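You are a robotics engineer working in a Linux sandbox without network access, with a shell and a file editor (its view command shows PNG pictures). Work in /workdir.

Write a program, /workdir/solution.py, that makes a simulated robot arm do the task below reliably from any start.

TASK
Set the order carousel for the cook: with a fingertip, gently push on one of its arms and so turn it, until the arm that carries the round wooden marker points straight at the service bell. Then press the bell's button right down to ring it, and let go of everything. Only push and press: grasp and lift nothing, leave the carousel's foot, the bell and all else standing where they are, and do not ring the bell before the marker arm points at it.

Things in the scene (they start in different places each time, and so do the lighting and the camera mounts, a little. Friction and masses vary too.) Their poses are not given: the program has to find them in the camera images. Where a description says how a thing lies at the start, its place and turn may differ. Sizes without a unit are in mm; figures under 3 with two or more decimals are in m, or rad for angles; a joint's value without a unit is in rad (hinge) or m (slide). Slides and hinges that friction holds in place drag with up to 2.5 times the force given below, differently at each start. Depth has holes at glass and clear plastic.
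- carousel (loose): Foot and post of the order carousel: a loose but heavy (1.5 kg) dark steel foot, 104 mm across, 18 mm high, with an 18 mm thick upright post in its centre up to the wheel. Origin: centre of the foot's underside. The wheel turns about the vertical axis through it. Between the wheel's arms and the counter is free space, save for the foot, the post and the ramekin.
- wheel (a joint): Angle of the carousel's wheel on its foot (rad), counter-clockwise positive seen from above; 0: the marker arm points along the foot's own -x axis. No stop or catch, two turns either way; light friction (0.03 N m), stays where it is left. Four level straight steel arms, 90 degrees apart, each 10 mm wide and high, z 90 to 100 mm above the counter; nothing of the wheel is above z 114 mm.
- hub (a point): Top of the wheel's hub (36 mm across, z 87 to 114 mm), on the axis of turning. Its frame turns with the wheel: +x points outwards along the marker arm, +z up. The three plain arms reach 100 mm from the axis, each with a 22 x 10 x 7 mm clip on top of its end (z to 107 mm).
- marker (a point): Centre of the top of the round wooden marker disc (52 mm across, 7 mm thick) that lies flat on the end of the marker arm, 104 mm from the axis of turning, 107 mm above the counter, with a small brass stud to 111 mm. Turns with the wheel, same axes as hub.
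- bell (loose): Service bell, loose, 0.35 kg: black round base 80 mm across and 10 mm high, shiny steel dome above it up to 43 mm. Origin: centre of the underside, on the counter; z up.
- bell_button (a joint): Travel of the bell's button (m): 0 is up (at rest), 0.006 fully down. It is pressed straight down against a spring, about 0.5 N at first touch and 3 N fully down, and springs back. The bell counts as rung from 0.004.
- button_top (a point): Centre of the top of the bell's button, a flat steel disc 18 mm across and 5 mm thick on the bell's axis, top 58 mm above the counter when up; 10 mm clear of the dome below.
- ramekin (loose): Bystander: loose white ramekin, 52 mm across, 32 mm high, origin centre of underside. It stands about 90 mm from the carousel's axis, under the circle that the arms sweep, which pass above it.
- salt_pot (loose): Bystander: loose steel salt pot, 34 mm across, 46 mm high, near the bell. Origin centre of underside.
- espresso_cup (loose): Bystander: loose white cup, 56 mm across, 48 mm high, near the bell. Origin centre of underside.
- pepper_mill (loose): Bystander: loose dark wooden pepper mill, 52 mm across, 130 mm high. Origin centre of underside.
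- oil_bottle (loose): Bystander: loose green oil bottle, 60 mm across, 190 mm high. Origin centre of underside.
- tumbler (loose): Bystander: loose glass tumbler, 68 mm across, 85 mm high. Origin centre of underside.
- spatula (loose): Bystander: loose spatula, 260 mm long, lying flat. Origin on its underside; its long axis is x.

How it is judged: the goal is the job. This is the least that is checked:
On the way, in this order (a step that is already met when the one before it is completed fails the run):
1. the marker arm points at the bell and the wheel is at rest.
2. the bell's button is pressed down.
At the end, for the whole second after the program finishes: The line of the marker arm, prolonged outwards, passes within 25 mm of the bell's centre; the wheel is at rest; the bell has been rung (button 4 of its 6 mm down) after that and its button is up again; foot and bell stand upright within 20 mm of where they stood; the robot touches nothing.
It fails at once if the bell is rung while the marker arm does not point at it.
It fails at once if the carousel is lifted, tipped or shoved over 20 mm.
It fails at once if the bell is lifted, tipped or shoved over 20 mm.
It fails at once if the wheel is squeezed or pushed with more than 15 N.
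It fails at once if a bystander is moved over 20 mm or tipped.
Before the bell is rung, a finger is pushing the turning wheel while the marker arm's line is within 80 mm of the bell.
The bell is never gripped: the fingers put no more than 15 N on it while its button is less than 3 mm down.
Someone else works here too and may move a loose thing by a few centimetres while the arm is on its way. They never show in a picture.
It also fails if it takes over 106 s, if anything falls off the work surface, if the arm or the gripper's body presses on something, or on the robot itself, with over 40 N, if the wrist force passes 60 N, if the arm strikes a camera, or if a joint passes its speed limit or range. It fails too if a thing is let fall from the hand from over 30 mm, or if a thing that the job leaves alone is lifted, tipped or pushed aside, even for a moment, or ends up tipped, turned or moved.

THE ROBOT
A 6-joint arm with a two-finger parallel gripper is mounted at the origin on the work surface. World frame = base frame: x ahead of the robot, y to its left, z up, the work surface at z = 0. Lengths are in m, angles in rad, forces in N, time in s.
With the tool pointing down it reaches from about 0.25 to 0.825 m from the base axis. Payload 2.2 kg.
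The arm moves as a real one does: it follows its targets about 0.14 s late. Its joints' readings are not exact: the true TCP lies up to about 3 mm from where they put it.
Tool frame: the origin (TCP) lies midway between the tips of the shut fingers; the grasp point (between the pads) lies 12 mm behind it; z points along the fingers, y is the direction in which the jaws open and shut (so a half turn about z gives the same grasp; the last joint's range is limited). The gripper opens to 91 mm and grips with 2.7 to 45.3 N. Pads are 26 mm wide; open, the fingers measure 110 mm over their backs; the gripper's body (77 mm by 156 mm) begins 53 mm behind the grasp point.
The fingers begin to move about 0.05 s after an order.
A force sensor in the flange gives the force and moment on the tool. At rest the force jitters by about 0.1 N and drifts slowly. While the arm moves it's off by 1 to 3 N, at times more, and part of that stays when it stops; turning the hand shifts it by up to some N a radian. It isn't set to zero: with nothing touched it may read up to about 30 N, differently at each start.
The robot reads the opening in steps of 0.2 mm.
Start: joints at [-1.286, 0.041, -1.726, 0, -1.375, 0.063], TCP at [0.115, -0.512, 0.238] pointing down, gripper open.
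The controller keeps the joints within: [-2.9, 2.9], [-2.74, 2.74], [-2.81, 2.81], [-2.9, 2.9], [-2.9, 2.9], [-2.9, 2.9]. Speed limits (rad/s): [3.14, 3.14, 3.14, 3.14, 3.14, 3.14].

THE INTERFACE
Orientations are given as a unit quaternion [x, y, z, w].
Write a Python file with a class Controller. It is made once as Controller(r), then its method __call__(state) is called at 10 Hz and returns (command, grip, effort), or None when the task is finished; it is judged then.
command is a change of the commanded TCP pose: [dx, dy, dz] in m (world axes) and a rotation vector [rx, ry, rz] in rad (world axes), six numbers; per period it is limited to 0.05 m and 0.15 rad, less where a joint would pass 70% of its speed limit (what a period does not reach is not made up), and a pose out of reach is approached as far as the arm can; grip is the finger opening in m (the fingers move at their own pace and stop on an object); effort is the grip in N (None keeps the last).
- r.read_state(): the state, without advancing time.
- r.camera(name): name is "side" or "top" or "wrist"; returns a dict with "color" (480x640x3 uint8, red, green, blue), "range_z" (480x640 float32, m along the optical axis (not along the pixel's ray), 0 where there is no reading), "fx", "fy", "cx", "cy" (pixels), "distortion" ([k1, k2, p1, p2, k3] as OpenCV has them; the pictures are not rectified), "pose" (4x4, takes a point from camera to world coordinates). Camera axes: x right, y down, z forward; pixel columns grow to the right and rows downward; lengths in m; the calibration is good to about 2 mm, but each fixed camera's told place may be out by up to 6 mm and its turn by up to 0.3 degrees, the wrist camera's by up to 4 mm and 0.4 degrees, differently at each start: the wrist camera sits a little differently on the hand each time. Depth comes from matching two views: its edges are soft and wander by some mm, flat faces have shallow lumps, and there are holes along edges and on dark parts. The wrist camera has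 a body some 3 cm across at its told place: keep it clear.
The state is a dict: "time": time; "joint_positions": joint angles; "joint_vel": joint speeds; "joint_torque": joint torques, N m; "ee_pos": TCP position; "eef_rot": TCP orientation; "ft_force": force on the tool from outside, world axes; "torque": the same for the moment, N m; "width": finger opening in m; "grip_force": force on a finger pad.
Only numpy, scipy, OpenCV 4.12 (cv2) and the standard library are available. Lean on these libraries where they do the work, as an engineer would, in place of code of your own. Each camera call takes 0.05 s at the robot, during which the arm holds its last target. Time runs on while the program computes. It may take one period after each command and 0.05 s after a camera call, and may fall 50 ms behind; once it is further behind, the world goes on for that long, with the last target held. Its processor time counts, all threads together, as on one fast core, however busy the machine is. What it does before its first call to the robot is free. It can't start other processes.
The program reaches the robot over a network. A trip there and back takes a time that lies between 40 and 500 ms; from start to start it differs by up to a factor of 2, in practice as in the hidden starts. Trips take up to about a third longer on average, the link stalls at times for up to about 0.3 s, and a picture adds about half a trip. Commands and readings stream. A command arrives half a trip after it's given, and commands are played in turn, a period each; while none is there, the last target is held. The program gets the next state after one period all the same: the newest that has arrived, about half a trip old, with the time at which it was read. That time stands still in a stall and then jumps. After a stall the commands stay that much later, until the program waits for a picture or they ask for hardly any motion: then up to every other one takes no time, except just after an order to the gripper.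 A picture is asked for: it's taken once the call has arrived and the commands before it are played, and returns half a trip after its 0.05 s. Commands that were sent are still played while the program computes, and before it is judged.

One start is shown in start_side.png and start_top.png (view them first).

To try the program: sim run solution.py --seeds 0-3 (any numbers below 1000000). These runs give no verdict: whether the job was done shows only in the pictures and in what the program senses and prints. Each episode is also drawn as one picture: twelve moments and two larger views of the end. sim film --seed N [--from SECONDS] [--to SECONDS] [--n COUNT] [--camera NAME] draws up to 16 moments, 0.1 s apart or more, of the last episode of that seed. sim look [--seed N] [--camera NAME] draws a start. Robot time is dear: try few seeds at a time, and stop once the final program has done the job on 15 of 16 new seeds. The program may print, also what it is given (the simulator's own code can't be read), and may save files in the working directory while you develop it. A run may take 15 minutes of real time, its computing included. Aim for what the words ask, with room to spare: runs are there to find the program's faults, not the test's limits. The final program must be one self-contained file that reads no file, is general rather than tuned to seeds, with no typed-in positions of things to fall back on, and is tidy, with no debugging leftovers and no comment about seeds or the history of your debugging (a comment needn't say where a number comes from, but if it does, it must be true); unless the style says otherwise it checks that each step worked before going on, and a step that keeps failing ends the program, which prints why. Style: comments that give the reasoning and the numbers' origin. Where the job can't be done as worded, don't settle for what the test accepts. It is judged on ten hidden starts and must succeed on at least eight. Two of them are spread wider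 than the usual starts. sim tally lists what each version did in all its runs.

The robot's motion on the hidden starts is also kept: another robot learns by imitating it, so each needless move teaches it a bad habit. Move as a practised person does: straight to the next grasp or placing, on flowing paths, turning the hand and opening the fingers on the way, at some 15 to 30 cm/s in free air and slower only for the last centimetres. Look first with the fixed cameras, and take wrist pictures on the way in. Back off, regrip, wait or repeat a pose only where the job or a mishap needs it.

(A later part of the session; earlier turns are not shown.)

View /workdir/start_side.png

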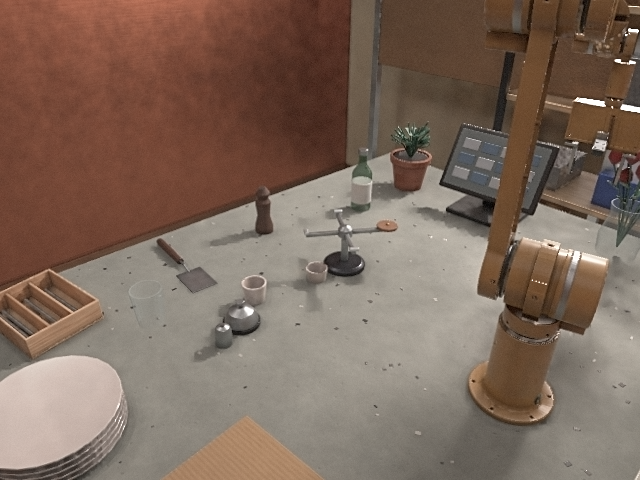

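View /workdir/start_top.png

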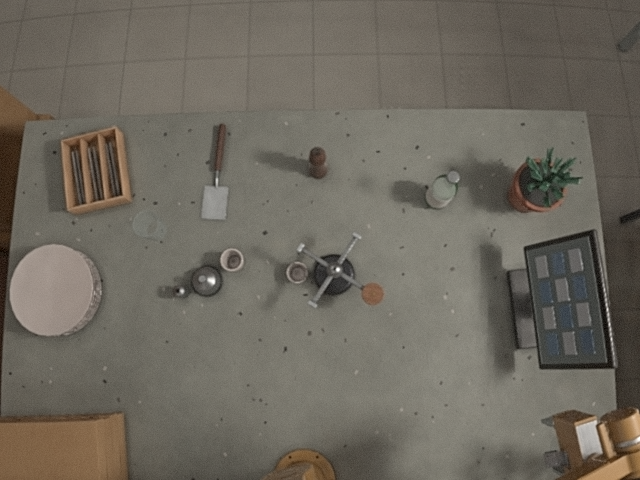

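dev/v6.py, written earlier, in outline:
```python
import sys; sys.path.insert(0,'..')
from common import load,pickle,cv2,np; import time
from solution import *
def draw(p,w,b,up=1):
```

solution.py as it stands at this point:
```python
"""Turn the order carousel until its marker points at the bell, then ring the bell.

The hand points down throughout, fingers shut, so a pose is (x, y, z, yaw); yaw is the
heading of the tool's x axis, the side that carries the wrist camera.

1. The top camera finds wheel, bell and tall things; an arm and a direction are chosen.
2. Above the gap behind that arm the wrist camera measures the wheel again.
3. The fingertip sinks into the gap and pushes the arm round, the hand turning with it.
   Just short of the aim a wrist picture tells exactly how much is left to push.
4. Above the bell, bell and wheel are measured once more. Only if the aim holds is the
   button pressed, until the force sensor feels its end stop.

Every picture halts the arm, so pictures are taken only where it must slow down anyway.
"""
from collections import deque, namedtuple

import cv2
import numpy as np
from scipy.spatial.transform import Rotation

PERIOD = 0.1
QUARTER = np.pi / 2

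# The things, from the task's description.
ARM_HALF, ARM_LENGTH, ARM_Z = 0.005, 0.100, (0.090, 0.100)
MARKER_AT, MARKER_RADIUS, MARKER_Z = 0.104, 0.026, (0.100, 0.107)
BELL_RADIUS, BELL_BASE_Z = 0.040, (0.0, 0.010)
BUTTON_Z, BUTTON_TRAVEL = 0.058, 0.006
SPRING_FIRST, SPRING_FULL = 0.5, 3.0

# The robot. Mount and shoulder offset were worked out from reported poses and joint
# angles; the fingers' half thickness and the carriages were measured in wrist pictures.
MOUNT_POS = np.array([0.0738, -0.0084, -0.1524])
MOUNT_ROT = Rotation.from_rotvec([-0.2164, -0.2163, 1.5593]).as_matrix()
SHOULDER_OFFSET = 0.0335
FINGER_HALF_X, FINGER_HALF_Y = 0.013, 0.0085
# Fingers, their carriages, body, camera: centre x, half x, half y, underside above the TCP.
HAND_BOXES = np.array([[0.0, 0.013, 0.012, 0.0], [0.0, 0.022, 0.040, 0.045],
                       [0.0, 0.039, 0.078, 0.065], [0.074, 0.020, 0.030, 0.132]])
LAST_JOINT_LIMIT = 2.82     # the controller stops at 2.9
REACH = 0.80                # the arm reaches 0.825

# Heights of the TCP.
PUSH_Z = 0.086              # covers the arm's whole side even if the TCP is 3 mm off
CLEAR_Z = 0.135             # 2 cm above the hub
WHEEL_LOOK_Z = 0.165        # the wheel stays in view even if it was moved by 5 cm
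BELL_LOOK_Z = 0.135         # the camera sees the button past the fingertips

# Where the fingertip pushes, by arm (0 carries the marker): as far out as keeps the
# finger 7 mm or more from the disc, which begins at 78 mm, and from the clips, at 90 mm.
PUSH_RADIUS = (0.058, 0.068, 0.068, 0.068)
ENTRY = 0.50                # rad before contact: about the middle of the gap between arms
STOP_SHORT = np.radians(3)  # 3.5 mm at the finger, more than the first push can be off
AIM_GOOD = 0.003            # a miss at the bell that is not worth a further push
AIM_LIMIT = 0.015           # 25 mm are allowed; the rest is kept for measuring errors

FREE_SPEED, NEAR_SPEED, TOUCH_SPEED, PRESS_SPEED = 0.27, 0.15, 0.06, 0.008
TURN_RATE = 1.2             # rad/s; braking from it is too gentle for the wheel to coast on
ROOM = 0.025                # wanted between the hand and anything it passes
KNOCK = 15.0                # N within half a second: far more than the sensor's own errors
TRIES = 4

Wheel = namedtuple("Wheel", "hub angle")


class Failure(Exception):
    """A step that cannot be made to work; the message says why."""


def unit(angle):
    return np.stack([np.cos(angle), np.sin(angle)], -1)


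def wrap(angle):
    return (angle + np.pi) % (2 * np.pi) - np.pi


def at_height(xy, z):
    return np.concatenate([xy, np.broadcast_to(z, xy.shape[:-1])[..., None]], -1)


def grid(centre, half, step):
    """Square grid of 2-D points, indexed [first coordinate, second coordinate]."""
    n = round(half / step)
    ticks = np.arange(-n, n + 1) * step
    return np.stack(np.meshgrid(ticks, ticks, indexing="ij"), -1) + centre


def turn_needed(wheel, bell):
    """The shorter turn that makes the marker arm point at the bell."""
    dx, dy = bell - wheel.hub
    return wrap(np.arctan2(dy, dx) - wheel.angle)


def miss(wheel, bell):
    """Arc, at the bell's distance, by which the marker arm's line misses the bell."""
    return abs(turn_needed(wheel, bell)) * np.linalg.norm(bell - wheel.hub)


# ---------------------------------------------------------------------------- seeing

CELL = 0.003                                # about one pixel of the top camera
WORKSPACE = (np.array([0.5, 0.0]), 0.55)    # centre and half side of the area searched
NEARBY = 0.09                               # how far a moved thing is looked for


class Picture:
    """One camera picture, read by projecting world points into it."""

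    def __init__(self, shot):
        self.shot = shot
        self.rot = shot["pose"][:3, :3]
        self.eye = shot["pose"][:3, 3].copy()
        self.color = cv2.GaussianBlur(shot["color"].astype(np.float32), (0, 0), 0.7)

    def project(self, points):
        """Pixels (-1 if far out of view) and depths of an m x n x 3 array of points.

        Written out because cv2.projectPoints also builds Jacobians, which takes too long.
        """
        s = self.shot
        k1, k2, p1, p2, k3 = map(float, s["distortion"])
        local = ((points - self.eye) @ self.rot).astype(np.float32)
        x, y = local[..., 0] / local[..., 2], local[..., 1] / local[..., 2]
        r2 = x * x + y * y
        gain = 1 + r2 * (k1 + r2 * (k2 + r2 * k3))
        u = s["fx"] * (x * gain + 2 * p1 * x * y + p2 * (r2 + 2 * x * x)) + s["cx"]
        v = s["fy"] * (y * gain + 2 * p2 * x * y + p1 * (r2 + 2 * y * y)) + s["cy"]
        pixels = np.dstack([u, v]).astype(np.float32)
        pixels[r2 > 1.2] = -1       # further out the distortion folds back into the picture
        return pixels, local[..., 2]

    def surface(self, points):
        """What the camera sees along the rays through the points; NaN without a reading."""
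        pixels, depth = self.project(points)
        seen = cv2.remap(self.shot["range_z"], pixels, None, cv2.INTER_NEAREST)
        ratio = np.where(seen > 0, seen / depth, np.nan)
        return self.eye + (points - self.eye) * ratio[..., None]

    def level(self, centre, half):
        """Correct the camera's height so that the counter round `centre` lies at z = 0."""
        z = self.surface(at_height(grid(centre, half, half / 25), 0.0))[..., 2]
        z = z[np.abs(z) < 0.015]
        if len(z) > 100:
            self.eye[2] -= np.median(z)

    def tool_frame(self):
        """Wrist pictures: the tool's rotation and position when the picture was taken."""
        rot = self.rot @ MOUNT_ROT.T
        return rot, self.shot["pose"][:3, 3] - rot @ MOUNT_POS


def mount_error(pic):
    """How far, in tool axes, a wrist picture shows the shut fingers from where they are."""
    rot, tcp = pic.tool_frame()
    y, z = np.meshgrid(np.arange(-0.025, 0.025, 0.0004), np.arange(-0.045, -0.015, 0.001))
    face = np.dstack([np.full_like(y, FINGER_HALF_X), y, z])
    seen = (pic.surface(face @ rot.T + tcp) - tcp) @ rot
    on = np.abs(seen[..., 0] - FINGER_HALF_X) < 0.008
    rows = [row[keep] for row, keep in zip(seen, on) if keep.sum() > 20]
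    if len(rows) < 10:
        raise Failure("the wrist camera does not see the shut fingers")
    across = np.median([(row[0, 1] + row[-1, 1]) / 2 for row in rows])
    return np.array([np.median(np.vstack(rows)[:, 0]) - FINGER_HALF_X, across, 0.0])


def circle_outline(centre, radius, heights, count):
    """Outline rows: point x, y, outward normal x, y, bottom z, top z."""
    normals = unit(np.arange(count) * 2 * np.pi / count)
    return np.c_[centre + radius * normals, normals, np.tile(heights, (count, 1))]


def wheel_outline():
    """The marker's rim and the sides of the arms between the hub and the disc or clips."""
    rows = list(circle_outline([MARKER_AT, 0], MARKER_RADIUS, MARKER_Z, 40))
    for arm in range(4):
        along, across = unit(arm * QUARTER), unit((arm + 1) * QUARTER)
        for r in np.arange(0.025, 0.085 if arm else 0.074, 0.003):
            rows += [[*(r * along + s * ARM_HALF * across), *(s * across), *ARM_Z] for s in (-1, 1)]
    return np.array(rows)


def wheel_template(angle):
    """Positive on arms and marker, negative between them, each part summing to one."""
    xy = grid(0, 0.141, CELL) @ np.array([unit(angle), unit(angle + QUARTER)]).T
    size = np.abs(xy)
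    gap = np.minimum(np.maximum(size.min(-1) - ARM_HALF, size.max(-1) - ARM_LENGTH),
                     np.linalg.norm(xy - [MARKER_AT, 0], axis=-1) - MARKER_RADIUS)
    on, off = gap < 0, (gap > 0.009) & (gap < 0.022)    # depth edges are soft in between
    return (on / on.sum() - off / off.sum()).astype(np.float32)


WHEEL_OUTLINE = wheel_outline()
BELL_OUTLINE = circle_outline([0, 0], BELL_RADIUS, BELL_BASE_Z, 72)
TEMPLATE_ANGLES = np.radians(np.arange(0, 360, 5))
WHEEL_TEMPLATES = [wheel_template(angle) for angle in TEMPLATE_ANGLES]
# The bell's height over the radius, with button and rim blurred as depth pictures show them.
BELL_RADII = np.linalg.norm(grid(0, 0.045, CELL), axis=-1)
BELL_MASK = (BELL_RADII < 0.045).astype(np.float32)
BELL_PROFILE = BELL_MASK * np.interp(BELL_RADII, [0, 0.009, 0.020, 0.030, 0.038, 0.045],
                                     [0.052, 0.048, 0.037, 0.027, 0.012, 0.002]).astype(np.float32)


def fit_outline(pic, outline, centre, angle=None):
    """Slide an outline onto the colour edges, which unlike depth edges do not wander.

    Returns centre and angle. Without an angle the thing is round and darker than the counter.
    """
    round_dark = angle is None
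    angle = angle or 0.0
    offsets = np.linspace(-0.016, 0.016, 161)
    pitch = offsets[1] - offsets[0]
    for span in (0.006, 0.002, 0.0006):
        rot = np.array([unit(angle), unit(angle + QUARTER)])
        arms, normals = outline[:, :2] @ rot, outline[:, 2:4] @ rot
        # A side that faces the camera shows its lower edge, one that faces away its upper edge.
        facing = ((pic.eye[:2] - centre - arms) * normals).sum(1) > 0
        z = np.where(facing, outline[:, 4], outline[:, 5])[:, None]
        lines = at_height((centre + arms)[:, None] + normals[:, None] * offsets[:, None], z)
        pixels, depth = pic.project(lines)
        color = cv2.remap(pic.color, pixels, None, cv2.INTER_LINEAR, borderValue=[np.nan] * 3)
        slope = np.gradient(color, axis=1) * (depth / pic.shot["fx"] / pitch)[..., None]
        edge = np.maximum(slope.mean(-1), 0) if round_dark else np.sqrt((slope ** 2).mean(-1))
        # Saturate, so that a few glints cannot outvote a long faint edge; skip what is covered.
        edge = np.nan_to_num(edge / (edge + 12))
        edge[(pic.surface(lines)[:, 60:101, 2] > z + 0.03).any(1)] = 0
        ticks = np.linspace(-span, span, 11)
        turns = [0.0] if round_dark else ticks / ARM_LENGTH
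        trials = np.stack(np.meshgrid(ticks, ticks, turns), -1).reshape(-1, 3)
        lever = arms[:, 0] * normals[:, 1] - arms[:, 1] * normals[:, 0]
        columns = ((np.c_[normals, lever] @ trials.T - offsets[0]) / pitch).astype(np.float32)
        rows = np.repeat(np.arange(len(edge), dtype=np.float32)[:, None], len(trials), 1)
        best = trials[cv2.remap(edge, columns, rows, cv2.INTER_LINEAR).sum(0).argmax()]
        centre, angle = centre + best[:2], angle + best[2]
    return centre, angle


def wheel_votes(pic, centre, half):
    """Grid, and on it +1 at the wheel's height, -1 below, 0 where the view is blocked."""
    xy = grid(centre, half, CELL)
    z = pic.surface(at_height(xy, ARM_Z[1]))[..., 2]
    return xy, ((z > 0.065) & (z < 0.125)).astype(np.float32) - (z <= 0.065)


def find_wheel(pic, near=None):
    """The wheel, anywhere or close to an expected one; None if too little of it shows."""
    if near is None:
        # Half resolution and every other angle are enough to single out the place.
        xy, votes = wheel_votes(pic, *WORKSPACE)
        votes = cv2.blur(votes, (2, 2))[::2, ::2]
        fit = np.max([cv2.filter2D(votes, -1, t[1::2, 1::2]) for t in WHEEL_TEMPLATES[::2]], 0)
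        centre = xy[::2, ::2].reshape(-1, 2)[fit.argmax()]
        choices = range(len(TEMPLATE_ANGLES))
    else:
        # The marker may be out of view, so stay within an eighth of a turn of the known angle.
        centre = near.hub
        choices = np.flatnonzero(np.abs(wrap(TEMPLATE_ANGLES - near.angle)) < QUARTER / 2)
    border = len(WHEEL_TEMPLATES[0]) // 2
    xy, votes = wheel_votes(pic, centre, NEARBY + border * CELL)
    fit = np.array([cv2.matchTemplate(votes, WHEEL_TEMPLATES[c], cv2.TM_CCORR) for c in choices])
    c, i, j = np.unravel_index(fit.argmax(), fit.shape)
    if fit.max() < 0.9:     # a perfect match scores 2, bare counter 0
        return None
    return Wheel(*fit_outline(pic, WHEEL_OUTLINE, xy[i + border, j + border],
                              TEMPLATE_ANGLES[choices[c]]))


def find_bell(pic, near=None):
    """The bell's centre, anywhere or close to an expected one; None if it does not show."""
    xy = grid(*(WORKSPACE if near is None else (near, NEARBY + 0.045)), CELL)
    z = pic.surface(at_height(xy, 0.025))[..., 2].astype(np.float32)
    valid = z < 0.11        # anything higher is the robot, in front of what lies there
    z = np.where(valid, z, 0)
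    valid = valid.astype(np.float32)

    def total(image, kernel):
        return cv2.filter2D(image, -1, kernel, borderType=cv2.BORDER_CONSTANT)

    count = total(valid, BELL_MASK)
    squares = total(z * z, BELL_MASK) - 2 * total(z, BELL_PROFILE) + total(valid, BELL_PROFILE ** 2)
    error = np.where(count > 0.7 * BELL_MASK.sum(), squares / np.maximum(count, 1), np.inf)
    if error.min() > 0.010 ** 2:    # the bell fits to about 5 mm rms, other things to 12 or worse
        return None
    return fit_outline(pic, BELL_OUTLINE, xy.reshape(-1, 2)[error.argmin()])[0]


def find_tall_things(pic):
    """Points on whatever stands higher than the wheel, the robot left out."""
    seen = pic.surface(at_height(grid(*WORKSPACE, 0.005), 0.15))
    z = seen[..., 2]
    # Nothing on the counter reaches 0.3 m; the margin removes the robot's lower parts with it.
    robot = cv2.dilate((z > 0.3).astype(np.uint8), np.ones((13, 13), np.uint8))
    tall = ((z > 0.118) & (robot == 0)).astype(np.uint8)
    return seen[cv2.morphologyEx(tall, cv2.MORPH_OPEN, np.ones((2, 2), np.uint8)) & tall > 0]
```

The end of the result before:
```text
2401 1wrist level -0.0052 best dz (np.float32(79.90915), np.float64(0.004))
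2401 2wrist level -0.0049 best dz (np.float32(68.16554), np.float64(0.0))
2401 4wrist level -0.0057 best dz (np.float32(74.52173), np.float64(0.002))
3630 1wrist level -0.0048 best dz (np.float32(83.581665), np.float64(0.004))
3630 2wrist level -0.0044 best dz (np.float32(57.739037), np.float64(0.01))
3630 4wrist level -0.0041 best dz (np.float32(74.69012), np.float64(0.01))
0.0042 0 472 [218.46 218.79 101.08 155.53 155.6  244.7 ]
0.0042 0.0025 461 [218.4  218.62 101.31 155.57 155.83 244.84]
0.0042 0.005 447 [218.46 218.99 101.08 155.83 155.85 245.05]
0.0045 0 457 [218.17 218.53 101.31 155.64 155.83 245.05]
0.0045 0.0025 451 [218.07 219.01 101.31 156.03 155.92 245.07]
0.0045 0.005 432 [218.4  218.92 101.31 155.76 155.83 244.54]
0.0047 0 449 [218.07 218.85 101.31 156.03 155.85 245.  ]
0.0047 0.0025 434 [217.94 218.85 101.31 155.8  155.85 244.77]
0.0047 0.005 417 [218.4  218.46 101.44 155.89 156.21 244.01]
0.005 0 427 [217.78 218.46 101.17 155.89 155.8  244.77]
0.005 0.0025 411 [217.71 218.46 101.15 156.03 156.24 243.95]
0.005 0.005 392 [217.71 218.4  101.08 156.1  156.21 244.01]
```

```bash
cd /workdir/dev; cat >> v8.py <<'E'
def ref(p,w):
    out=[]
    for k in range(4):
        A=np.radians(np.arange(-2,2.01,.05)); sc=[]
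        for d in A:
            a=w.angle+k*QUARTER+d; r=np.arange(.024,.085 if k else .074,.001); o=np.arange(-.008,.008,.0002)
            X=at_height(w.hub+r[:,None,None]*unit(a)+o[None,:,None]*unit(a+QUARTER),.096)
            col=cv2.remap(p.color,p.project(X)[0],None,1,borderValue=[np.nan]*3); g=np.diff(col,axis=1); e=np.nan_to_num(np.sqrt((g*g).mean(-1))); e=e/(e+6)
            sc.append((e.mean(0)**2).sum())
        out.append(sc)
    out=np.array(out); return np.degrees(w.angle+A[out.sum(0).argmax()]).round(2),np.degrees(w.angle+A[out.argmax(1)]).round(1)
for p,w in L: print(ref(p,w))
for h,s in itertools.product((.0038,.004,.0043),(0,.001)):
    O=np.vstack([arms(h,s),circle_outline([.104,0],.0255,(.102,.105),40)]); F=[fit_outline(p,O,*w) for p,w in L]
    print(h,s,round(sum(score(p,O,*f) for (p,w),f in zip(L,F))),np.degrees([f[1] for f in F]).round(2))
p,w=L[1]; ims=[]
for p,w in L:
  a=w.angle; X=at_height(grid(0,.135,.0004)@np.array([unit(a),unit(a+QUARTER)])+w.hub,.097); im=cv2.remap(p.shot['color'],p.project(X)[0],None,1)[...,::-1].copy(); c=len(im)//2
  for o in (-12,13): im[c+o,::6]=im[::6,c+o]=(0,0,255)
  ims.append(im)
cv2.imwrite('../pics/a.png',np.vstack([np.hstack(ims[:3]),np.hstack(ims[3:])]))
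E
python3 v8.py | tail -12
```

View /workdir/pics/a.png

```text
(np.float64(218.22), array([217.9, 218.2, 218.5, 218.4]))
(np.float64(218.55), array([218.5, 218.1, 218.5, 218.4]))
(np.float64(101.13), array([101.1, 101.1, 101.3, 101.3]))
(np.float64(155.77), array([155.5, 155.8, 156.3, 155.4]))
(np.float64(155.79), array([155.7, 156.3, 156. , 155.6]))
(np.float64(244.61), array([244.7, 244.6, 244.6, 244.8]))
0.0038 0 473 [218.26 218.4  101.24 155.44 155.62 244.93]
0.0038 0.001 479 [218.26 218.4  101.24 155.5  155.69 244.7 ]
0.004 0 478 [218.33 218.46 101.24 155.5  155.46 244.7 ]
0.004 0.001 479 [218.4  218.1  101.24 155.57 155.6  244.77]
0.0043 0 466 [218.46 218.17 101.08 155.6  155.69 244.77]
0.0043 0.001 460 [218.46 218.17 101.08 155.6  155.83 244.77]
```

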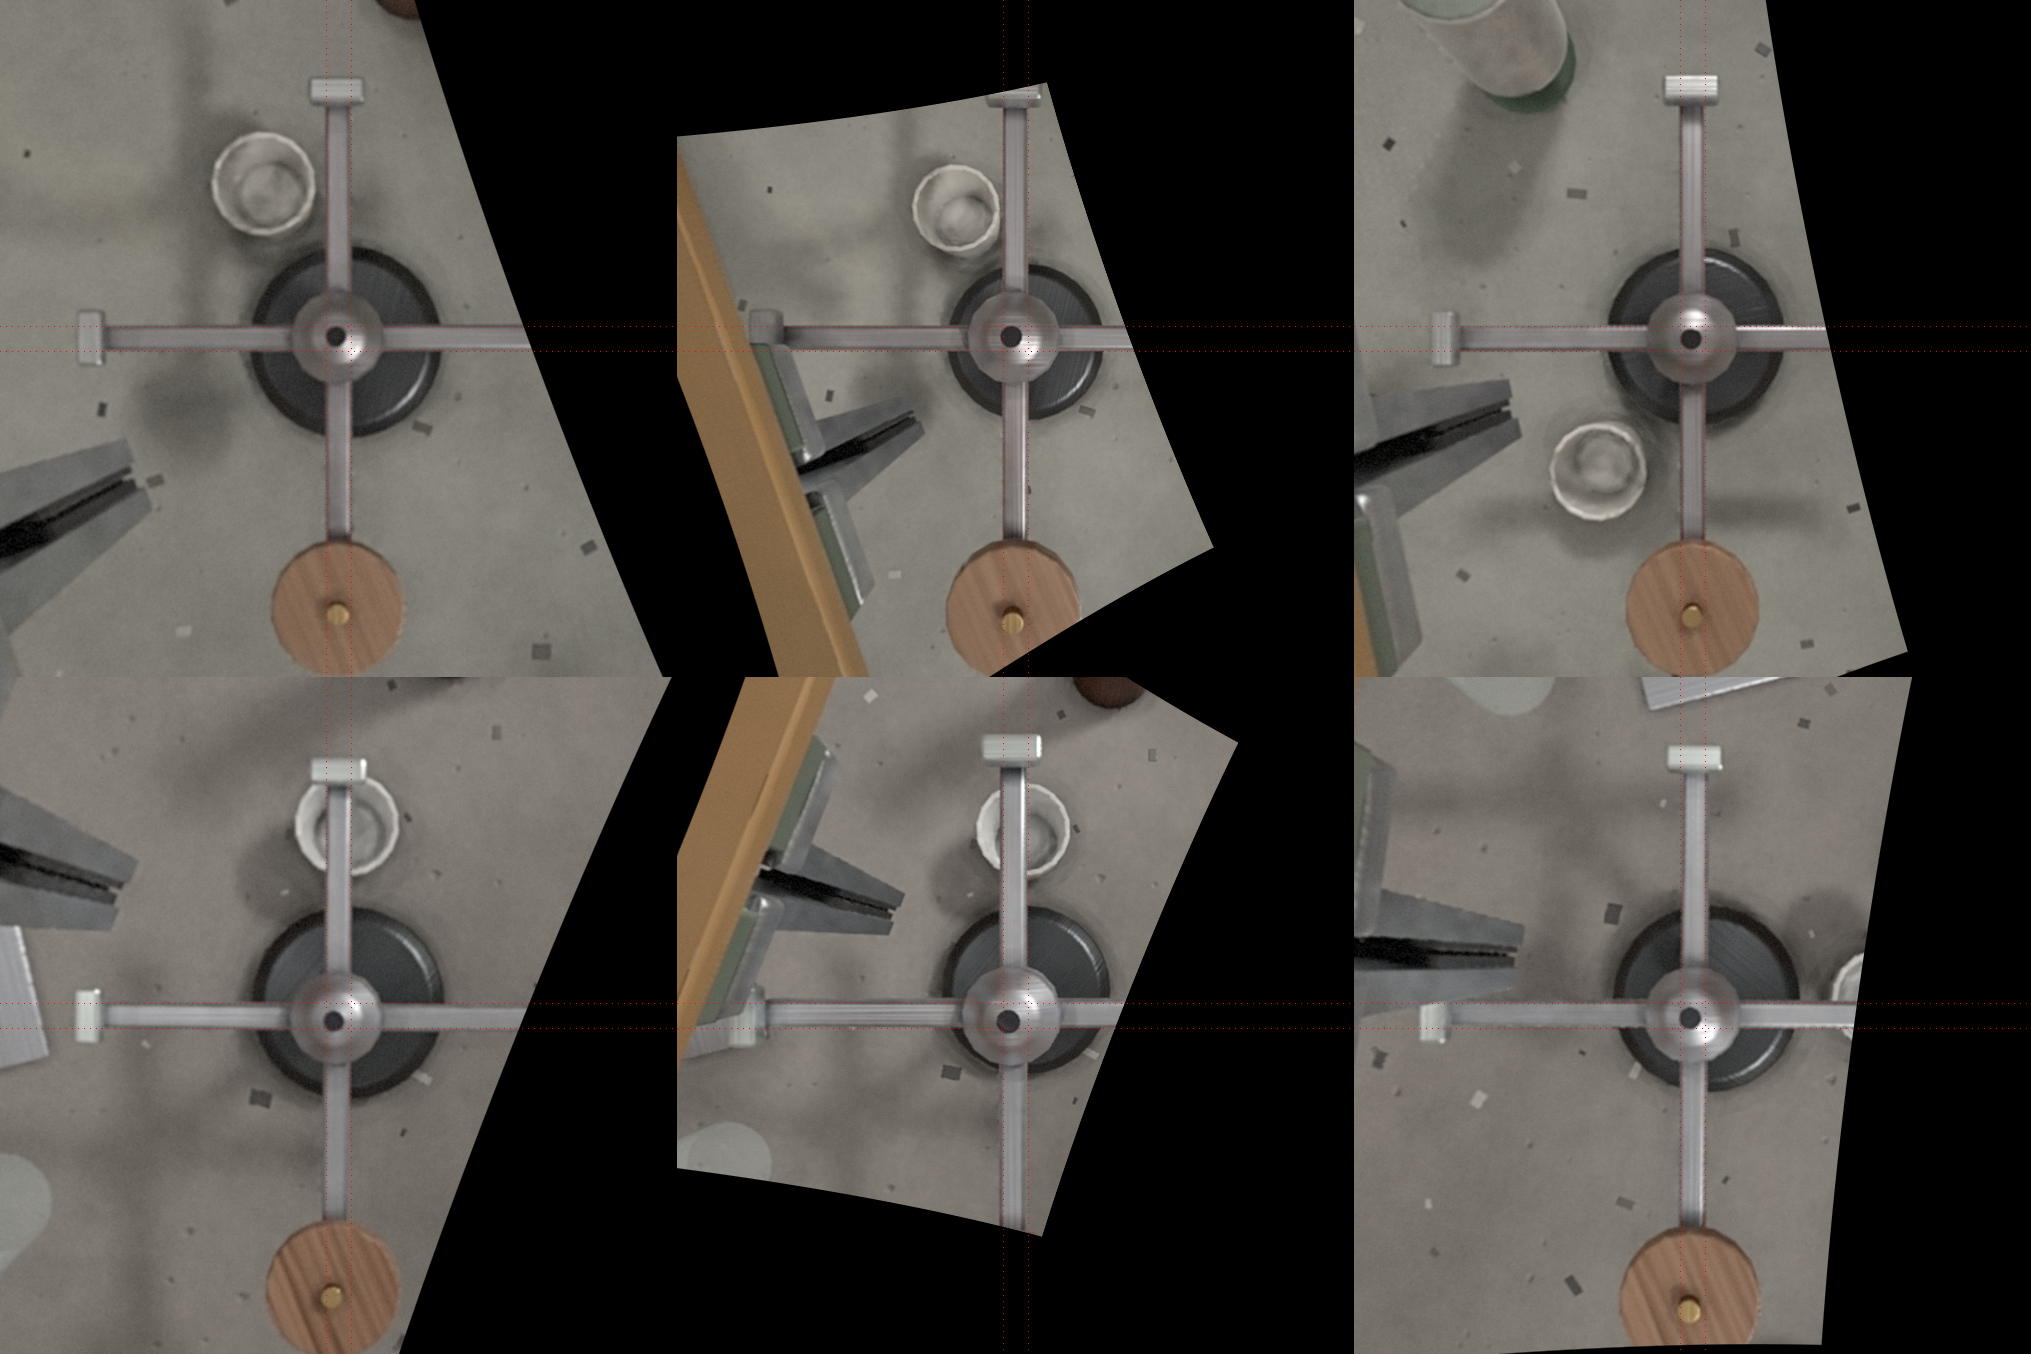

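```bash
cd /workdir; python3 - <<'E'
s=open('solution.py').read()
def rep(a,b):
    global s
    assert s.count(a)==1,a
    s=s.replace(a,b)
rep('''ARM_HALF, ARM_LENGTH, ARM_Z = 0.005, 0.100, (0.090, 0.100)
MARKER_AT, MARKER_RADIUS, MARKER_Z = 0.104, 0.026, (0.100, 0.107)
''','''ARM_HALF, ARM_LENGTH, ARM_TOP = 0.005, 0.100, 0.100
MARKER_AT, MARKER_RADIUS = 0.104, 0.026
''')
rep('ARM_Z[1]','ARM_TOP')
a=s.index('def wheel_outline'); b=s.index('def wheel_template')
s=s[:a]+'''def wheel_outline():
    """The marker's rim and the sides of the arms between the hub and the disc or clips.

    Their corners are rounded: in close-ups the edges show a little inside the stated sizes.
    """
    rows = list(circle_outline([MARKER_AT, 0], 0.0255, (0.102, 0.105), 40))
    for arm in range(4):
        along, across = unit(arm * QUARTER), unit((arm + 1) * QUARTER)
        for r in np.arange(0.025, 0.085 if arm else 0.074, 0.003):
            rows += [[*(r * along + n * 0.0041), *n, 0.094, 0.096] for n in (across, -across)]
    return np.array(rows)


'''+s[b:]
rep('''[0, 0.009, 0.020, 0.030, 0.038, 0.045],
                                     [0.052, 0.048, 0.037, 0.027, 0.012, 0.002]''','''[0, 0.006, 0.013, 0.028, 0.034, 0.042],
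                                     [0.054, 0.053, 0.043, 0.031, 0.021, 0.003]''')
rep('''    z = pic.surface(at_height(xy, 0.025))[..., 2].astype(np.float32)
    valid = z < 0.11        # anything higher is the robot, in front of what lies there
    z = np.where(valid, z, 0)
    valid = valid.astype(np.float32)
''','''    seen = pic.surface(at_height(xy, 0.025))
    seen = seen[seen[..., 2] < 0.11]    # anything higher only stands in the way of the view
    cells = np.rint((seen[:, :2] - xy[0, 0]) / CELL).astype(int)
    inside = ((cells >= 0) & (cells < len(xy))).all(1)
    z, valid = np.zeros((2, len(xy), len(xy)), np.float32)
    z[tuple(cells[inside].T)] = seen[inside, 2]
    valid[tuple(cells[inside].T)] = 1
''')
rep('count > 0.7 *','count > 0.5 *')
rep('fit.max() < 0.9:     # a perfect match scores 2, bare counter 0','fit.max() < 0.6:     # a whole wheel scores up to 2, its inner part alone 0.8, bare counter 0')
s+='''

# ---------------------------------------------------------------------------- planning
# A route is a list of (pose, speed): straight legs whose corners are rounded when played.


def last_joint(poses):
    """The last joint's angle: with the hand down, the first joint's angle less the yaw."""
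    x, y, yaw = poses[..., 0], poses[..., 1], poses[..., 3]
    return np.arctan2(y, x) + np.arcsin(SHOULDER_OFFSET / np.hypot(x, y)) - yaw


def reachable(poses):
    return bool(np.all(np.abs(last_joint(poses)) < LAST_JOINT_LIMIT)
                and np.all(np.hypot(poses[..., 0], poses[..., 1]) < REACH))


def clearance(poses, points):
    """Least distance between the hand, in any of the poses, and things as high as the points."""
    low, high = poses[:, :2].min(0) - 0.15, poses[:, :2].max(0) + 0.15
    points = points[((points[:, :2] > low) & (points[:, :2] < high)).all(1)]
    offset = points[:, :2] - poses[:, None, :2]
    x = (offset * unit(poses[:, None, 3])).sum(-1)
    y = (offset * unit(poses[:, None, 3] + QUARTER)).sum(-1)
    least = 0.06            # beyond this, more room makes no difference
    for centre, half_x, half_y, underside in HAND_BOXES:
        gaps = (np.abs(x - centre) - half_x, np.abs(y) - half_y,
                poses[:, None, 2] + underside - points[:, 2])
        least = np.sqrt(sum(np.maximum(gap, 0) ** 2 for gap in gaps).min(initial=least ** 2))
    return least


def crowding(room):
    """Cost, in seconds, of having little room: nothing at 5 cm, prohibitive near none."""
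    return 30 * max(0.0, 1 - room / 0.05) ** 3


def travel_time(a, b, speed=FREE_SPEED):
    return max(np.linalg.norm(b[:3] - a[:3]) / speed, abs(b[3] - a[3]) / TURN_RATE)


def free_route(start, goal, points):
    """Straight to the goal, or in the lowest arch that clears the tall things."""
    # Either end may be a tight spot already; ask for no more room than they have.
    wanted = min(ROOM, 0.9 * clearance(np.array([start, goal]), points))
    if clearance(np.linspace(start, goal, 40), points) >= wanted:
        return [(goal, FREE_SPEED)]
    for inset in (0.2, 0.0):
        for z in np.arange(0.17, 0.34, 0.03):
            corners = [start + share * (goal - start) for share in (inset, 1 - inset)]
            corners = [np.r_[c[:2], max(c[2], z), c[3]] for c in corners] + [goal]
            legs = [np.linspace(a, b, 25) for a, b in zip([start] + corners, corners)]
            if clearance(np.vstack(legs), points) >= wanted:
                return [(corner, FREE_SPEED) for corner in corners]
    raise Failure("no free way past the tall things")


class Push:
    """Pushing one arm one way round, with the back of a finger flat against it.

    The hand turns with the wheel. So the finger does not slide on the arm, the camera looks
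    down on the hub all along, and the gripper's body keeps close to the marker's own circle.
    """

    def __init__(self, wheel, arm, turn, laps):
        self.wheel, self.arm, self.turn = wheel, arm, turn
        self.way = 1 if turn > 0 else -1
        self.first_yaw = wrap(wheel.angle + arm * QUARTER + np.pi) + 2 * np.pi * laps

    def pose(self, ahead, z=PUSH_Z):
        """The hand's pose `ahead` rad after it first meets the arm."""
        yaw = self.first_yaw + self.way * ahead
        xy = (self.wheel.hub - PUSH_RADIUS[self.arm] * unit(yaw)
              + self.way * (ARM_HALF + FINGER_HALF_Y) * unit(yaw + QUARTER))
        return np.r_[xy, z, yaw]

    def arc(self, begin, end):
        steps = int(abs(end - begin) / 0.1) + 2
        return np.array([self.pose(ahead) for ahead in np.linspace(begin, end, steps)])

    def look_pose(self):
        return self.pose(-ENTRY, WHEEL_LOOK_Z)

    def route(self, end):
        """Spiral down in the gap, meet the arm slowly, and take it round to `end`."""
        route = [(self.pose(-0.9 * ENTRY, 0.125), NEAR_SPEED), (self.pose(-0.6 * ENTRY), NEAR_SPEED)]
        met = min(0.1, end)
        route += [(pose, TOUCH_SPEED) for pose in self.arc(-0.6 * ENTRY, met)[1:]]
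        return route + [(pose, NEAR_SPEED) for pose in self.arc(met, end)[1:]]

    def exit_route(self, ahead):
        """Part from the arm while rising, so that the finger cannot brush it."""
        return [(self.pose(ahead - 0.10, PUSH_Z + 0.008), TOUCH_SPEED),
                (self.pose(ahead - 0.14, CLEAR_Z + 0.010), NEAR_SPEED)]

    def marker_room(self, points):
        """Least distance of the marker's rim, on its way round, from the tall things' tops."""
        angles = self.wheel.angle + np.linspace(0, self.turn, 25)
        centres = self.wheel.hub + MARKER_AT * unit(angles)
        gaps = np.linalg.norm(points[:, None, :2] - centres, axis=-1)
        return gaps.min(initial=1.0) - MARKER_RADIUS


def plan_push(wheel, bell, start, points):
    """The quickest push that keeps the joints in range and the hand clear of things."""
    shorter = turn_needed(wheel, bell)
    options = []
    for turn in (shorter, shorter - np.sign(shorter) * 2 * np.pi):
        for push in (Push(wheel, arm, turn, laps) for arm in range(4) for laps in (-1, 0, 1)):
            poses = push.arc(-ENTRY, abs(turn))
            if not reachable(poses):
                continue
            over_bell = np.r_[bell, BELL_LOOK_Z, poses[-1, 3]]
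            # The last joint may have to unwind on the way to the bell.
            over_bell[3] += last_joint(over_bell) - np.clip(last_joint(over_bell), -2.7, 2.7)
            cost = (travel_time(start, push.look_pose()) + abs(turn) / TURN_RATE
                    + travel_time(poses[-1], over_bell) + crowding(clearance(poses, points))
                    + 0.2 * abs(poses[0, 3] - start[3])     # spare the wrist needless turning
                    + 0.4 * (push.arm == 0)                 # the disc leaves a shorter lever
                    # The bottle is 16 mm thicker at the marker's height than at its top.
                    + 20 * (push.marker_room(points) < 0.012))
            options.append((cost, push))
    if not options:
        raise Failure("the carousel is out of reach")
    return min(options, key=lambda option: option[0])[1]


def plan_press(wheel, bell, yaw, points):
    """The pose above the bell: turned as little from `yaw` as leaves the body room to sink."""
    # With the button down, the body's underside is hardly higher than the wheel.
    rim = wheel.hub + np.vstack([ARM_LENGTH * unit(np.arange(24) * np.pi / 12),
                                 (MARKER_AT + MARKER_RADIUS) * unit(wheel.angle + np.linspace(-0.2, 0.2, 5))])
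    points = np.vstack([points, at_height(rim, 0.107)])
    options = []
    for change in np.radians(np.arange(-180, 181, 10)):
        pose = np.r_[bell, BUTTON_Z - BUTTON_TRAVEL, yaw + change]
        if reachable(pose):
            room = clearance(pose[None], points)
            options.append((abs(change) / TURN_RATE + crowding(room), room, pose[3]))
    if not options or min(options)[1] < 0.004:
        raise Failure("the hand cannot get at the bell")
    return np.r_[bell, BELL_LOOK_Z, min(options)[2]]


# ---------------------------------------------------------------------------- doing


def orientation(yaw):
    return Rotation.from_euler("xz", [np.pi, yaw])


class Controller:
    """The job is written as a generator that yields one command per period."""

    def __init__(self, robot):
        self.robot = robot
        self.state = robot.read_state()
        self.adopt_measured_pose()
        self.forces = deque(maxlen=5)
        self.mount_error = None
        self.wheel = self.bell = self.tall = None
        self.top_shift = np.zeros(2)    # takes the top camera's places to the wrist camera's
        self.top_hub = None             # where the top camera last saw the hub, unshifted
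        self.script = self.run()

    def __call__(self, state):
        self.state = state
        return next(self.script, None)

    def run(self):
        try:
            self.survey()
            lead_in = []
            for _ in range(TRIES):
                lead_in = yield from self.turn_wheel(lead_in)
                if miss(self.wheel, self.bell) > AIM_LIMIT:
                    continue
                yield from self.go_to_bell(lead_in)
                lead_in = []
                if miss(self.wheel, self.bell) <= AIM_LIMIT:
                    break
            else:
                raise Failure(f"the marker still misses the bell after {TRIES} pushes")
            yield from self.ring()
            print(f"Rung; the marker's line passes {1000 * miss(self.wheel, self.bell):.0f} mm "
                  "from the bell's centre.")
        except Failure as failure:
            print(f"Stopped: {failure}.")
        # Done or not, let go of everything.
        if self.pose[2] < BELL_LOOK_Z - 0.02:
            yield from self.move([(np.r_[self.pose[:2], BELL_LOOK_Z, self.pose[3]], NEAR_SPEED)],
                                 ease=4, guarded=False)

    # ---- moving

    def adopt_measured_pose(self):
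        self.rotation = Rotation.from_quat(self.state["eef_rot"])
        heading = self.rotation.apply([1, 0, 0])
        self.pose = np.r_[self.state["ee_pos"], np.arctan2(heading[1], heading[0])]
        # Count whole turns of the yaw the way the last joint does.
        laps = (last_joint(self.pose) - self.state["joint_positions"][5]) / (2 * np.pi)
        self.pose[3] += 2 * np.pi * round(laps)

    def command(self, pose):
        """The change of the commanded pose that leads to `pose`, with the fingers shut."""
        rotation = orientation(pose[3])
        change = np.r_[pose[:3] - self.pose[:3], (rotation * self.rotation.inv()).as_rotvec()]
        self.pose, self.rotation = np.array(pose), rotation
        return change, 0.0, 10.0

    def move(self, route, ease=7, guarded=True):
        """Play a route in one sweep, averaged over `ease` periods to round corners and ends."""
        poses = np.array([self.pose] + [pose for pose, _ in route])
        times = np.cumsum([0] + [travel_time(a, b, speed) for a, (b, speed) in zip(poses, route)])
        ticks = np.linspace(0, times[-1], int(times[-1] / PERIOD) + 2)
        window = np.hanning(ease + 2)[1:-1]
        path = [np.convolve(np.pad(np.interp(ticks, times, axis), ease - 1, "edge"),
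                            window / window.sum(), "valid") for axis in poses.T]
        self.forces.clear()
        for pose in np.transpose(path)[1:]:
            yield self.command(pose)
            self.forces.append(self.state["ft_force"])
            if guarded and np.linalg.norm(self.forces[-1] - self.forces[0]) > KNOCK:
                raise Failure("the hand ran into something")

    # ---- looking

    def look_top(self):
        pic = Picture(self.robot.camera("top"))
        pic.level(*WORKSPACE)
        return pic

    def look_wrist(self):
        """A wrist picture, its pose corrected by the fingers and the counter that it shows."""
        yield self.command(self.pose)   # the arm runs 0.14 s behind its targets
        pic = Picture(self.robot.camera("wrist"))
        rot, tcp = pic.tool_frame()
        if np.linalg.norm(tcp - self.pose[:3]) > 0.012:
            raise Failure("the arm did not arrive where it was sent")
        if self.mount_error is None:
            self.mount_error = mount_error(pic)
        pic.eye -= rot @ self.mount_error
        pic.level(pic.eye[:2], 0.15)
        return pic

    def survey(self):
        """Find everything from above, while the arm still stands aside."""
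        for _ in range(TRIES):
            pic = self.look_top()
            self.wheel, self.bell = find_wheel(pic), find_bell(pic)
            if self.wheel is not None and self.bell is not None:
                self.top_hub, self.tall = self.wheel.hub, find_tall_things(pic)
                return
        raise Failure(f"the top camera does not show the {'bell' if self.wheel else 'carousel'}")

    def measure_wheel(self, expected):
        """Update the wheel from a wrist picture, and return the picture."""
        for _ in range(TRIES):
            pic = yield from self.look_wrist()
            wheel = find_wheel(pic, expected)
            if wheel is not None:
                self.wheel = wheel
                return pic
        raise Failure("the wrist camera does not show the wheel")

    def recheck_from_top(self):
        """See whether someone has moved the bell or a tall thing; what is hidden is kept."""
        pic = self.look_top()
        bell = find_bell(pic, self.bell)
        # The cameras disagree by under 12 mm; a larger difference means the carousel was moved.
        shift = self.wheel.hub - self.top_hub
        if np.linalg.norm(shift) < 0.012:
            self.bell, self.top_shift = self.bell + shift - self.top_shift, shift
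        if bell is not None:
            self.bell = bell + self.top_shift
        self.tall = np.vstack([self.tall, find_tall_things(pic)])

    # ---- the steps

    def travel(self, lead_in, goal):
        start = lead_in[-1][0] if lead_in else self.pose
        yield from self.move(lead_in + free_route(start, goal, self.tall))

    def turn_wheel(self, lead_in):
        """Push the wheel round once. Returns the way out, for the next move to flow on from."""
        start = lead_in[-1][0] if lead_in else self.pose
        push = plan_push(self.wheel, self.bell, start, self.tall)
        for _ in range(TRIES):
            yield from self.travel(lead_in, push.look_pose())
            lead_in = []
            yield from self.measure_wheel(self.wheel)
            self.recheck_from_top()
            push = plan_push(self.wheel, self.bell, self.pose, self.tall)
            if abs(push.look_pose()[3] - self.pose[3]) < QUARTER / 2:
                break       # still the same gap, as it is unless things were moved
        else:
            raise Failure("the carousel does not stay where it was seen")

        ahead = abs(push.turn) - min(STOP_SHORT, abs(push.turn) / 2)
        route = push.route(ahead)
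        if np.linalg.norm(push.look_pose()[:2] - self.pose[:2]) > 0.015:
            route.insert(0, (push.pose(-ENTRY, CLEAR_Z + 0.010), NEAR_SPEED))   # over the gap first
        yield from self.move(route)
        pic = yield from self.measure_wheel(Wheel(push.wheel.hub, push.wheel.angle + push.way * ahead))

        # The finger lies against the arm now, so the wheel follows it degree for degree.
        heading = pic.tool_frame()[0][:, 0]
        lag = push.way * wrap(self.pose[3] - np.arctan2(heading[1], heading[0]))
        left = push.way * turn_needed(self.wheel, self.bell) - lag
        if (AIM_GOOD < left * np.linalg.norm(self.bell - self.wheel.hub) and left < 0.3
                and reachable(push.pose(ahead + left))):
            yield from self.move([(pose, TOUCH_SPEED / 2) for pose in push.arc(ahead, ahead + left)[1:]], ease=3)
            yield self.command(self.pose)   # let the lagging arm finish before it turns back
            ahead, lag = ahead + left, lag + left
        self.wheel = Wheel(self.wheel.hub, self.wheel.angle + push.way * lag)
        return push.exit_route(ahead)

    def go_to_bell(self, lead_in):
        """Go above the bell, and there measure bell and wheel as they now stand."""
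        yield from self.travel(lead_in, plan_press(self.wheel, self.bell, lead_in[-1][0][3], self.tall))
        for _ in range(TRIES):
            bell = find_bell((yield from self.look_wrist()), self.bell)
            if bell is not None:
                break
        else:
            raise Failure("the wrist camera does not show the bell")
        self.bell = bell
        pic = self.look_top()
        self.tall = np.vstack([self.tall, find_tall_things(pic)])
        seen = find_wheel(pic, self.wheel)
        if seen is not None:
            # The close-up is the finer measure: keep it unless the wheel has clearly changed.
            hub = seen.hub + self.top_shift
            if (np.linalg.norm(hub - self.wheel.hub) > 0.012
                    or abs(wrap(seen.angle - self.wheel.angle)) > np.radians(2)):
                self.wheel, self.top_hub = Wheel(hub, seen.angle), seen.hub

    def ring(self):
        """Press the button until its end stop is felt."""
        above = plan_press(self.wheel, self.bell, self.pose[3], self.tall)
        route = [(np.r_[self.bell, 0.100, above[3]], NEAR_SPEED)]
        if abs(above[3] - self.pose[3]) > 0.01:
            route.insert(0, (above, NEAR_SPEED))
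        route.append((np.r_[self.bell, BUTTON_Z + 0.006, above[3]], TOUCH_SPEED * 1.5))
        yield from self.move(route, ease=5)

        # The readings are up to a second old, so stopping on force alone would bear down hard.
        # The spring's force tells how much travel is left; never aim more than 1 mm past that.
        unloaded = deque(self.forces, maxlen=5)
        felt = deque(maxlen=2)
        for _ in range(round(8 / PERIOD)):
            z = self.state["ee_pos"][2]
            if z > BUTTON_Z + 0.004:
                unloaded.append(self.state["ft_force"])
            felt.append(self.state["ft_force"][2] - np.median(unloaded, axis=0)[2])
            if min(felt) > SPRING_FULL + 2:
                if z > BUTTON_Z - 0.002:
                    raise Failure("the fingers met something hard above the button's end stop")
                return
            if z < BUTTON_Z - BUTTON_TRAVEL - 0.005:
                raise Failure("the fingers missed the button")
            left = np.interp(np.mean(felt), [SPRING_FIRST, SPRING_FULL], [0.75 * BUTTON_TRAVEL, 0])
            target = self.pose.copy()
            target[2] = np.clip(z - left - 0.001, target[2] - PRESS_SPEED * PERIOD, target[2])
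            yield self.command(target)
        raise Failure("the button's end stop was not felt")
'''
open('solution.py','w').write(s)
E
cd dev; cat > v9.py <<'E'
from v6 import *
import solution as S
for f in ('2401','3630'):
    log,pics=pickle.load(open('ex_%s.pkl'%f,'rb'))
    p=Picture(pics['0top'][0]); p.level(*WORKSPACE); w=find_wheel(p); b=find_bell(p); print(w,b)
    for k in pics:
        if k[0]=='0': continue
        p=Picture(pics[k][0])
        if 'wrist' in k:
            if k[0]=='1': e=mount_error(p)
            p.eye-=p.tool_frame()[0]@e; p.level(p.eye[:2],.15)
        else: p.level(*WORKSPACE)
        w2=find_wheel(p,Wheel(w.hub,w.angle+(turn_needed(w,b) if k[0]>'2' else 0)))
        print('  ',k,w2 and (w2.hub,round(np.degrees(w2.angle),2)),find_bell(p,b))
st=np.array([.115,-.512,.238,-1.349])
for i in range(12):
    t=time.process_time(); p=Picture(load(i)['top']); p.level(*WORKSPACE); w=find_wheel(p); b=find_bell(p); T=find_tall_things(p); t1=time.process_time()
    u=plan_push(w,b,st,T); r=free_route(st,u.look_pose(),T); t2=time.process_time(); A=u.arc(-ENTRY,abs(u.turn)); w2=Wheel(w.hub,w.angle+u.turn); g=plan_press(w2,b,A[-1,3],T)
    print(i,b,'arm',u.arm,'turn %.0f'%np.degrees(u.turn),'q6',last_joint(A[[0,-1]]).round(2),'room %.3f %.3f'%(clearance(A,T),u.marker_room(T)),len(r),'dyaw %.2f'%(g[3]-A[-1,3]),len(free_route(u.exit_route(abs(u.turn))[-1][0],g,T)),'cpu %.2f %.2f'%(t1-t,t2-t1))
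E
python3 v9.py
```

```text
Wheel(hub=array([ 0.5772, -0.1957]), angle=np.float64(3.791324354387525)) [0.4696 0.1368]
   1wrist (array([ 0.5754, -0.1931]), np.float64(218.4)) None
   1top None [0.4694 0.1366]
   1side (array([ 0.573 , -0.1973]), np.float64(219.54)) [0.4731 0.1388]
   2wrist (array([ 0.5766, -0.1925]), np.float64(218.1)) None
   2side (array([ 0.5792, -0.1924]), np.float64(219.61)) [0.4723 0.1386]
   3wrist (array([ 0.5778, -0.1954]), np.float64(105.3)) None
   3top (array([ 0.5771, -0.1953]), np.float64(102.15)) [0.4696 0.1366]
   3side (array([ 0.5809, -0.1925]), np.float64(101.79)) [0.4722 0.1394]
   4wrist (array([ 0.5775, -0.1958]), np.float64(101.49)) None
   5wrist None None
   5top (array([ 0.5787, -0.1964]), np.float64(100.96)) None
   5side (array([ 0.5812, -0.1918]), np.float64(101.65)) None
   6wrist None None
   6side (array([ 0.5852, -0.203 ]), np.float64(100.96)) None
Wheel(hub=array([0.5888, 0.1049]), angle=np.float64(2.7068603405912106)) [ 0.4588 -0.1511]
   1wrist (array([0.5866, 0.1045]), np.float64(155.46)) None
   1top (array([0.5888, 0.1047]), np.float64(155.0)) [ 0.4589 -0.1513]
   1side (array([0.5767, 0.103 ]), np.float64(155.14)) [ 0.4545 -0.1538]
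   2wrist (array([0.5858, 0.1048]), np.float64(155.76)) None
   2side (array([0.5762, 0.1031]), np.float64(155.11)) [ 0.4548 -0.1539]
   3wrist (array([0.5862, 0.1051]), np.float64(243.69)) None
   3top (array([0.5894, 0.106 ]), np.float64(243.17)) [ 0.4586 -0.1514]
   3side (array([0.5782, 0.1081]), np.float64(244.75)) [ 0.455  -0.1541]
   4wrist (array([0.5865, 0.1047]), np.float64(244.77)) None
   5wrist None [ 0.4557 -0.1499]
   5top (array([0.589 , 0.1046]), np.float64(244.15)) None
   5side (array([0.576 , 0.1031]), np.float64(244.61)) None
   6wrist None [ 0.4565 -0.1494]
   6side (array([0.5764, 0.1026]), np.float64(244.66)) None
0 [ 0.4703 -0.1166] arm 1 turn 119 q6 [ 0.5  -2.24] room 0.060 0.268 3 dyaw -1.40 1 cpu 0.68 0.06
1 [0.5676 0.2319] arm 1 turn 37 q6 [ 1.01 -0.26] room 0.060 0.169 1 dyaw 0.00 1 cpu 0.52 0.05
2 [ 0.6671 -0.0811] arm 0 turn 125 q6 [ 1.42 -1.45] room 0.060 0.392 1 dyaw 0.00 1 cpu 0.53 0.05
3 [0.4696 0.1368] arm 3 turn -109 q6 [0.14 2.63] room 0.060 0.182 3 dyaw 0.52 1 cpu 0.61 0.09
4 [0.465  0.2386] arm 2 turn 157 q6 [ 1.29 -2.17] room 0.060 0.068 3 dyaw 0.00 1 cpu 0.65 0.08
5 [ 0.4898 -0.0692] arm 1 turn 177 q6 [ 1.18 -2.6 ] room 0.060 0.329 3 dyaw -0.35 1 cpu 0.60 0.08
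6 [ 0.439  -0.0789] arm 1 turn 165 q6 [ 1.44 -2.16] room 0.060 0.342 3 dyaw -1.57 1 cpu 0.53 0.06
7 [0.4887 0.0921] arm 0 turn -22 q6 [0.19 1.16] room 0.060 0.221 3 dyaw 0.00 1 cpu 0.52 0.06
8 [ 0.4588 -0.1511] arm 1 turn 88 q6 [-0.43 -2.52] room 0.060 0.344 3 dyaw -0.17 1 cpu 0.57 0.06
9 [0.486  0.2034] arm 3 turn -179 q6 [-1.14  2.65] room 0.059 0.056 3 dyaw 0.52 1 cpu 0.49 0.07
10 [ 0.4529 -0.1156] arm 3 turn -26 q6 [-0.08  0.97] room 0.060 0.465 3 dyaw 0.00 1 cpu 0.64 0.06
11 [ 0.4283 -0.2166] arm 2 turn -83 q6 [0.16 2.23] room 0.060 0.224 3 dyaw 0.00 1 cpu 0.51 0.06
```

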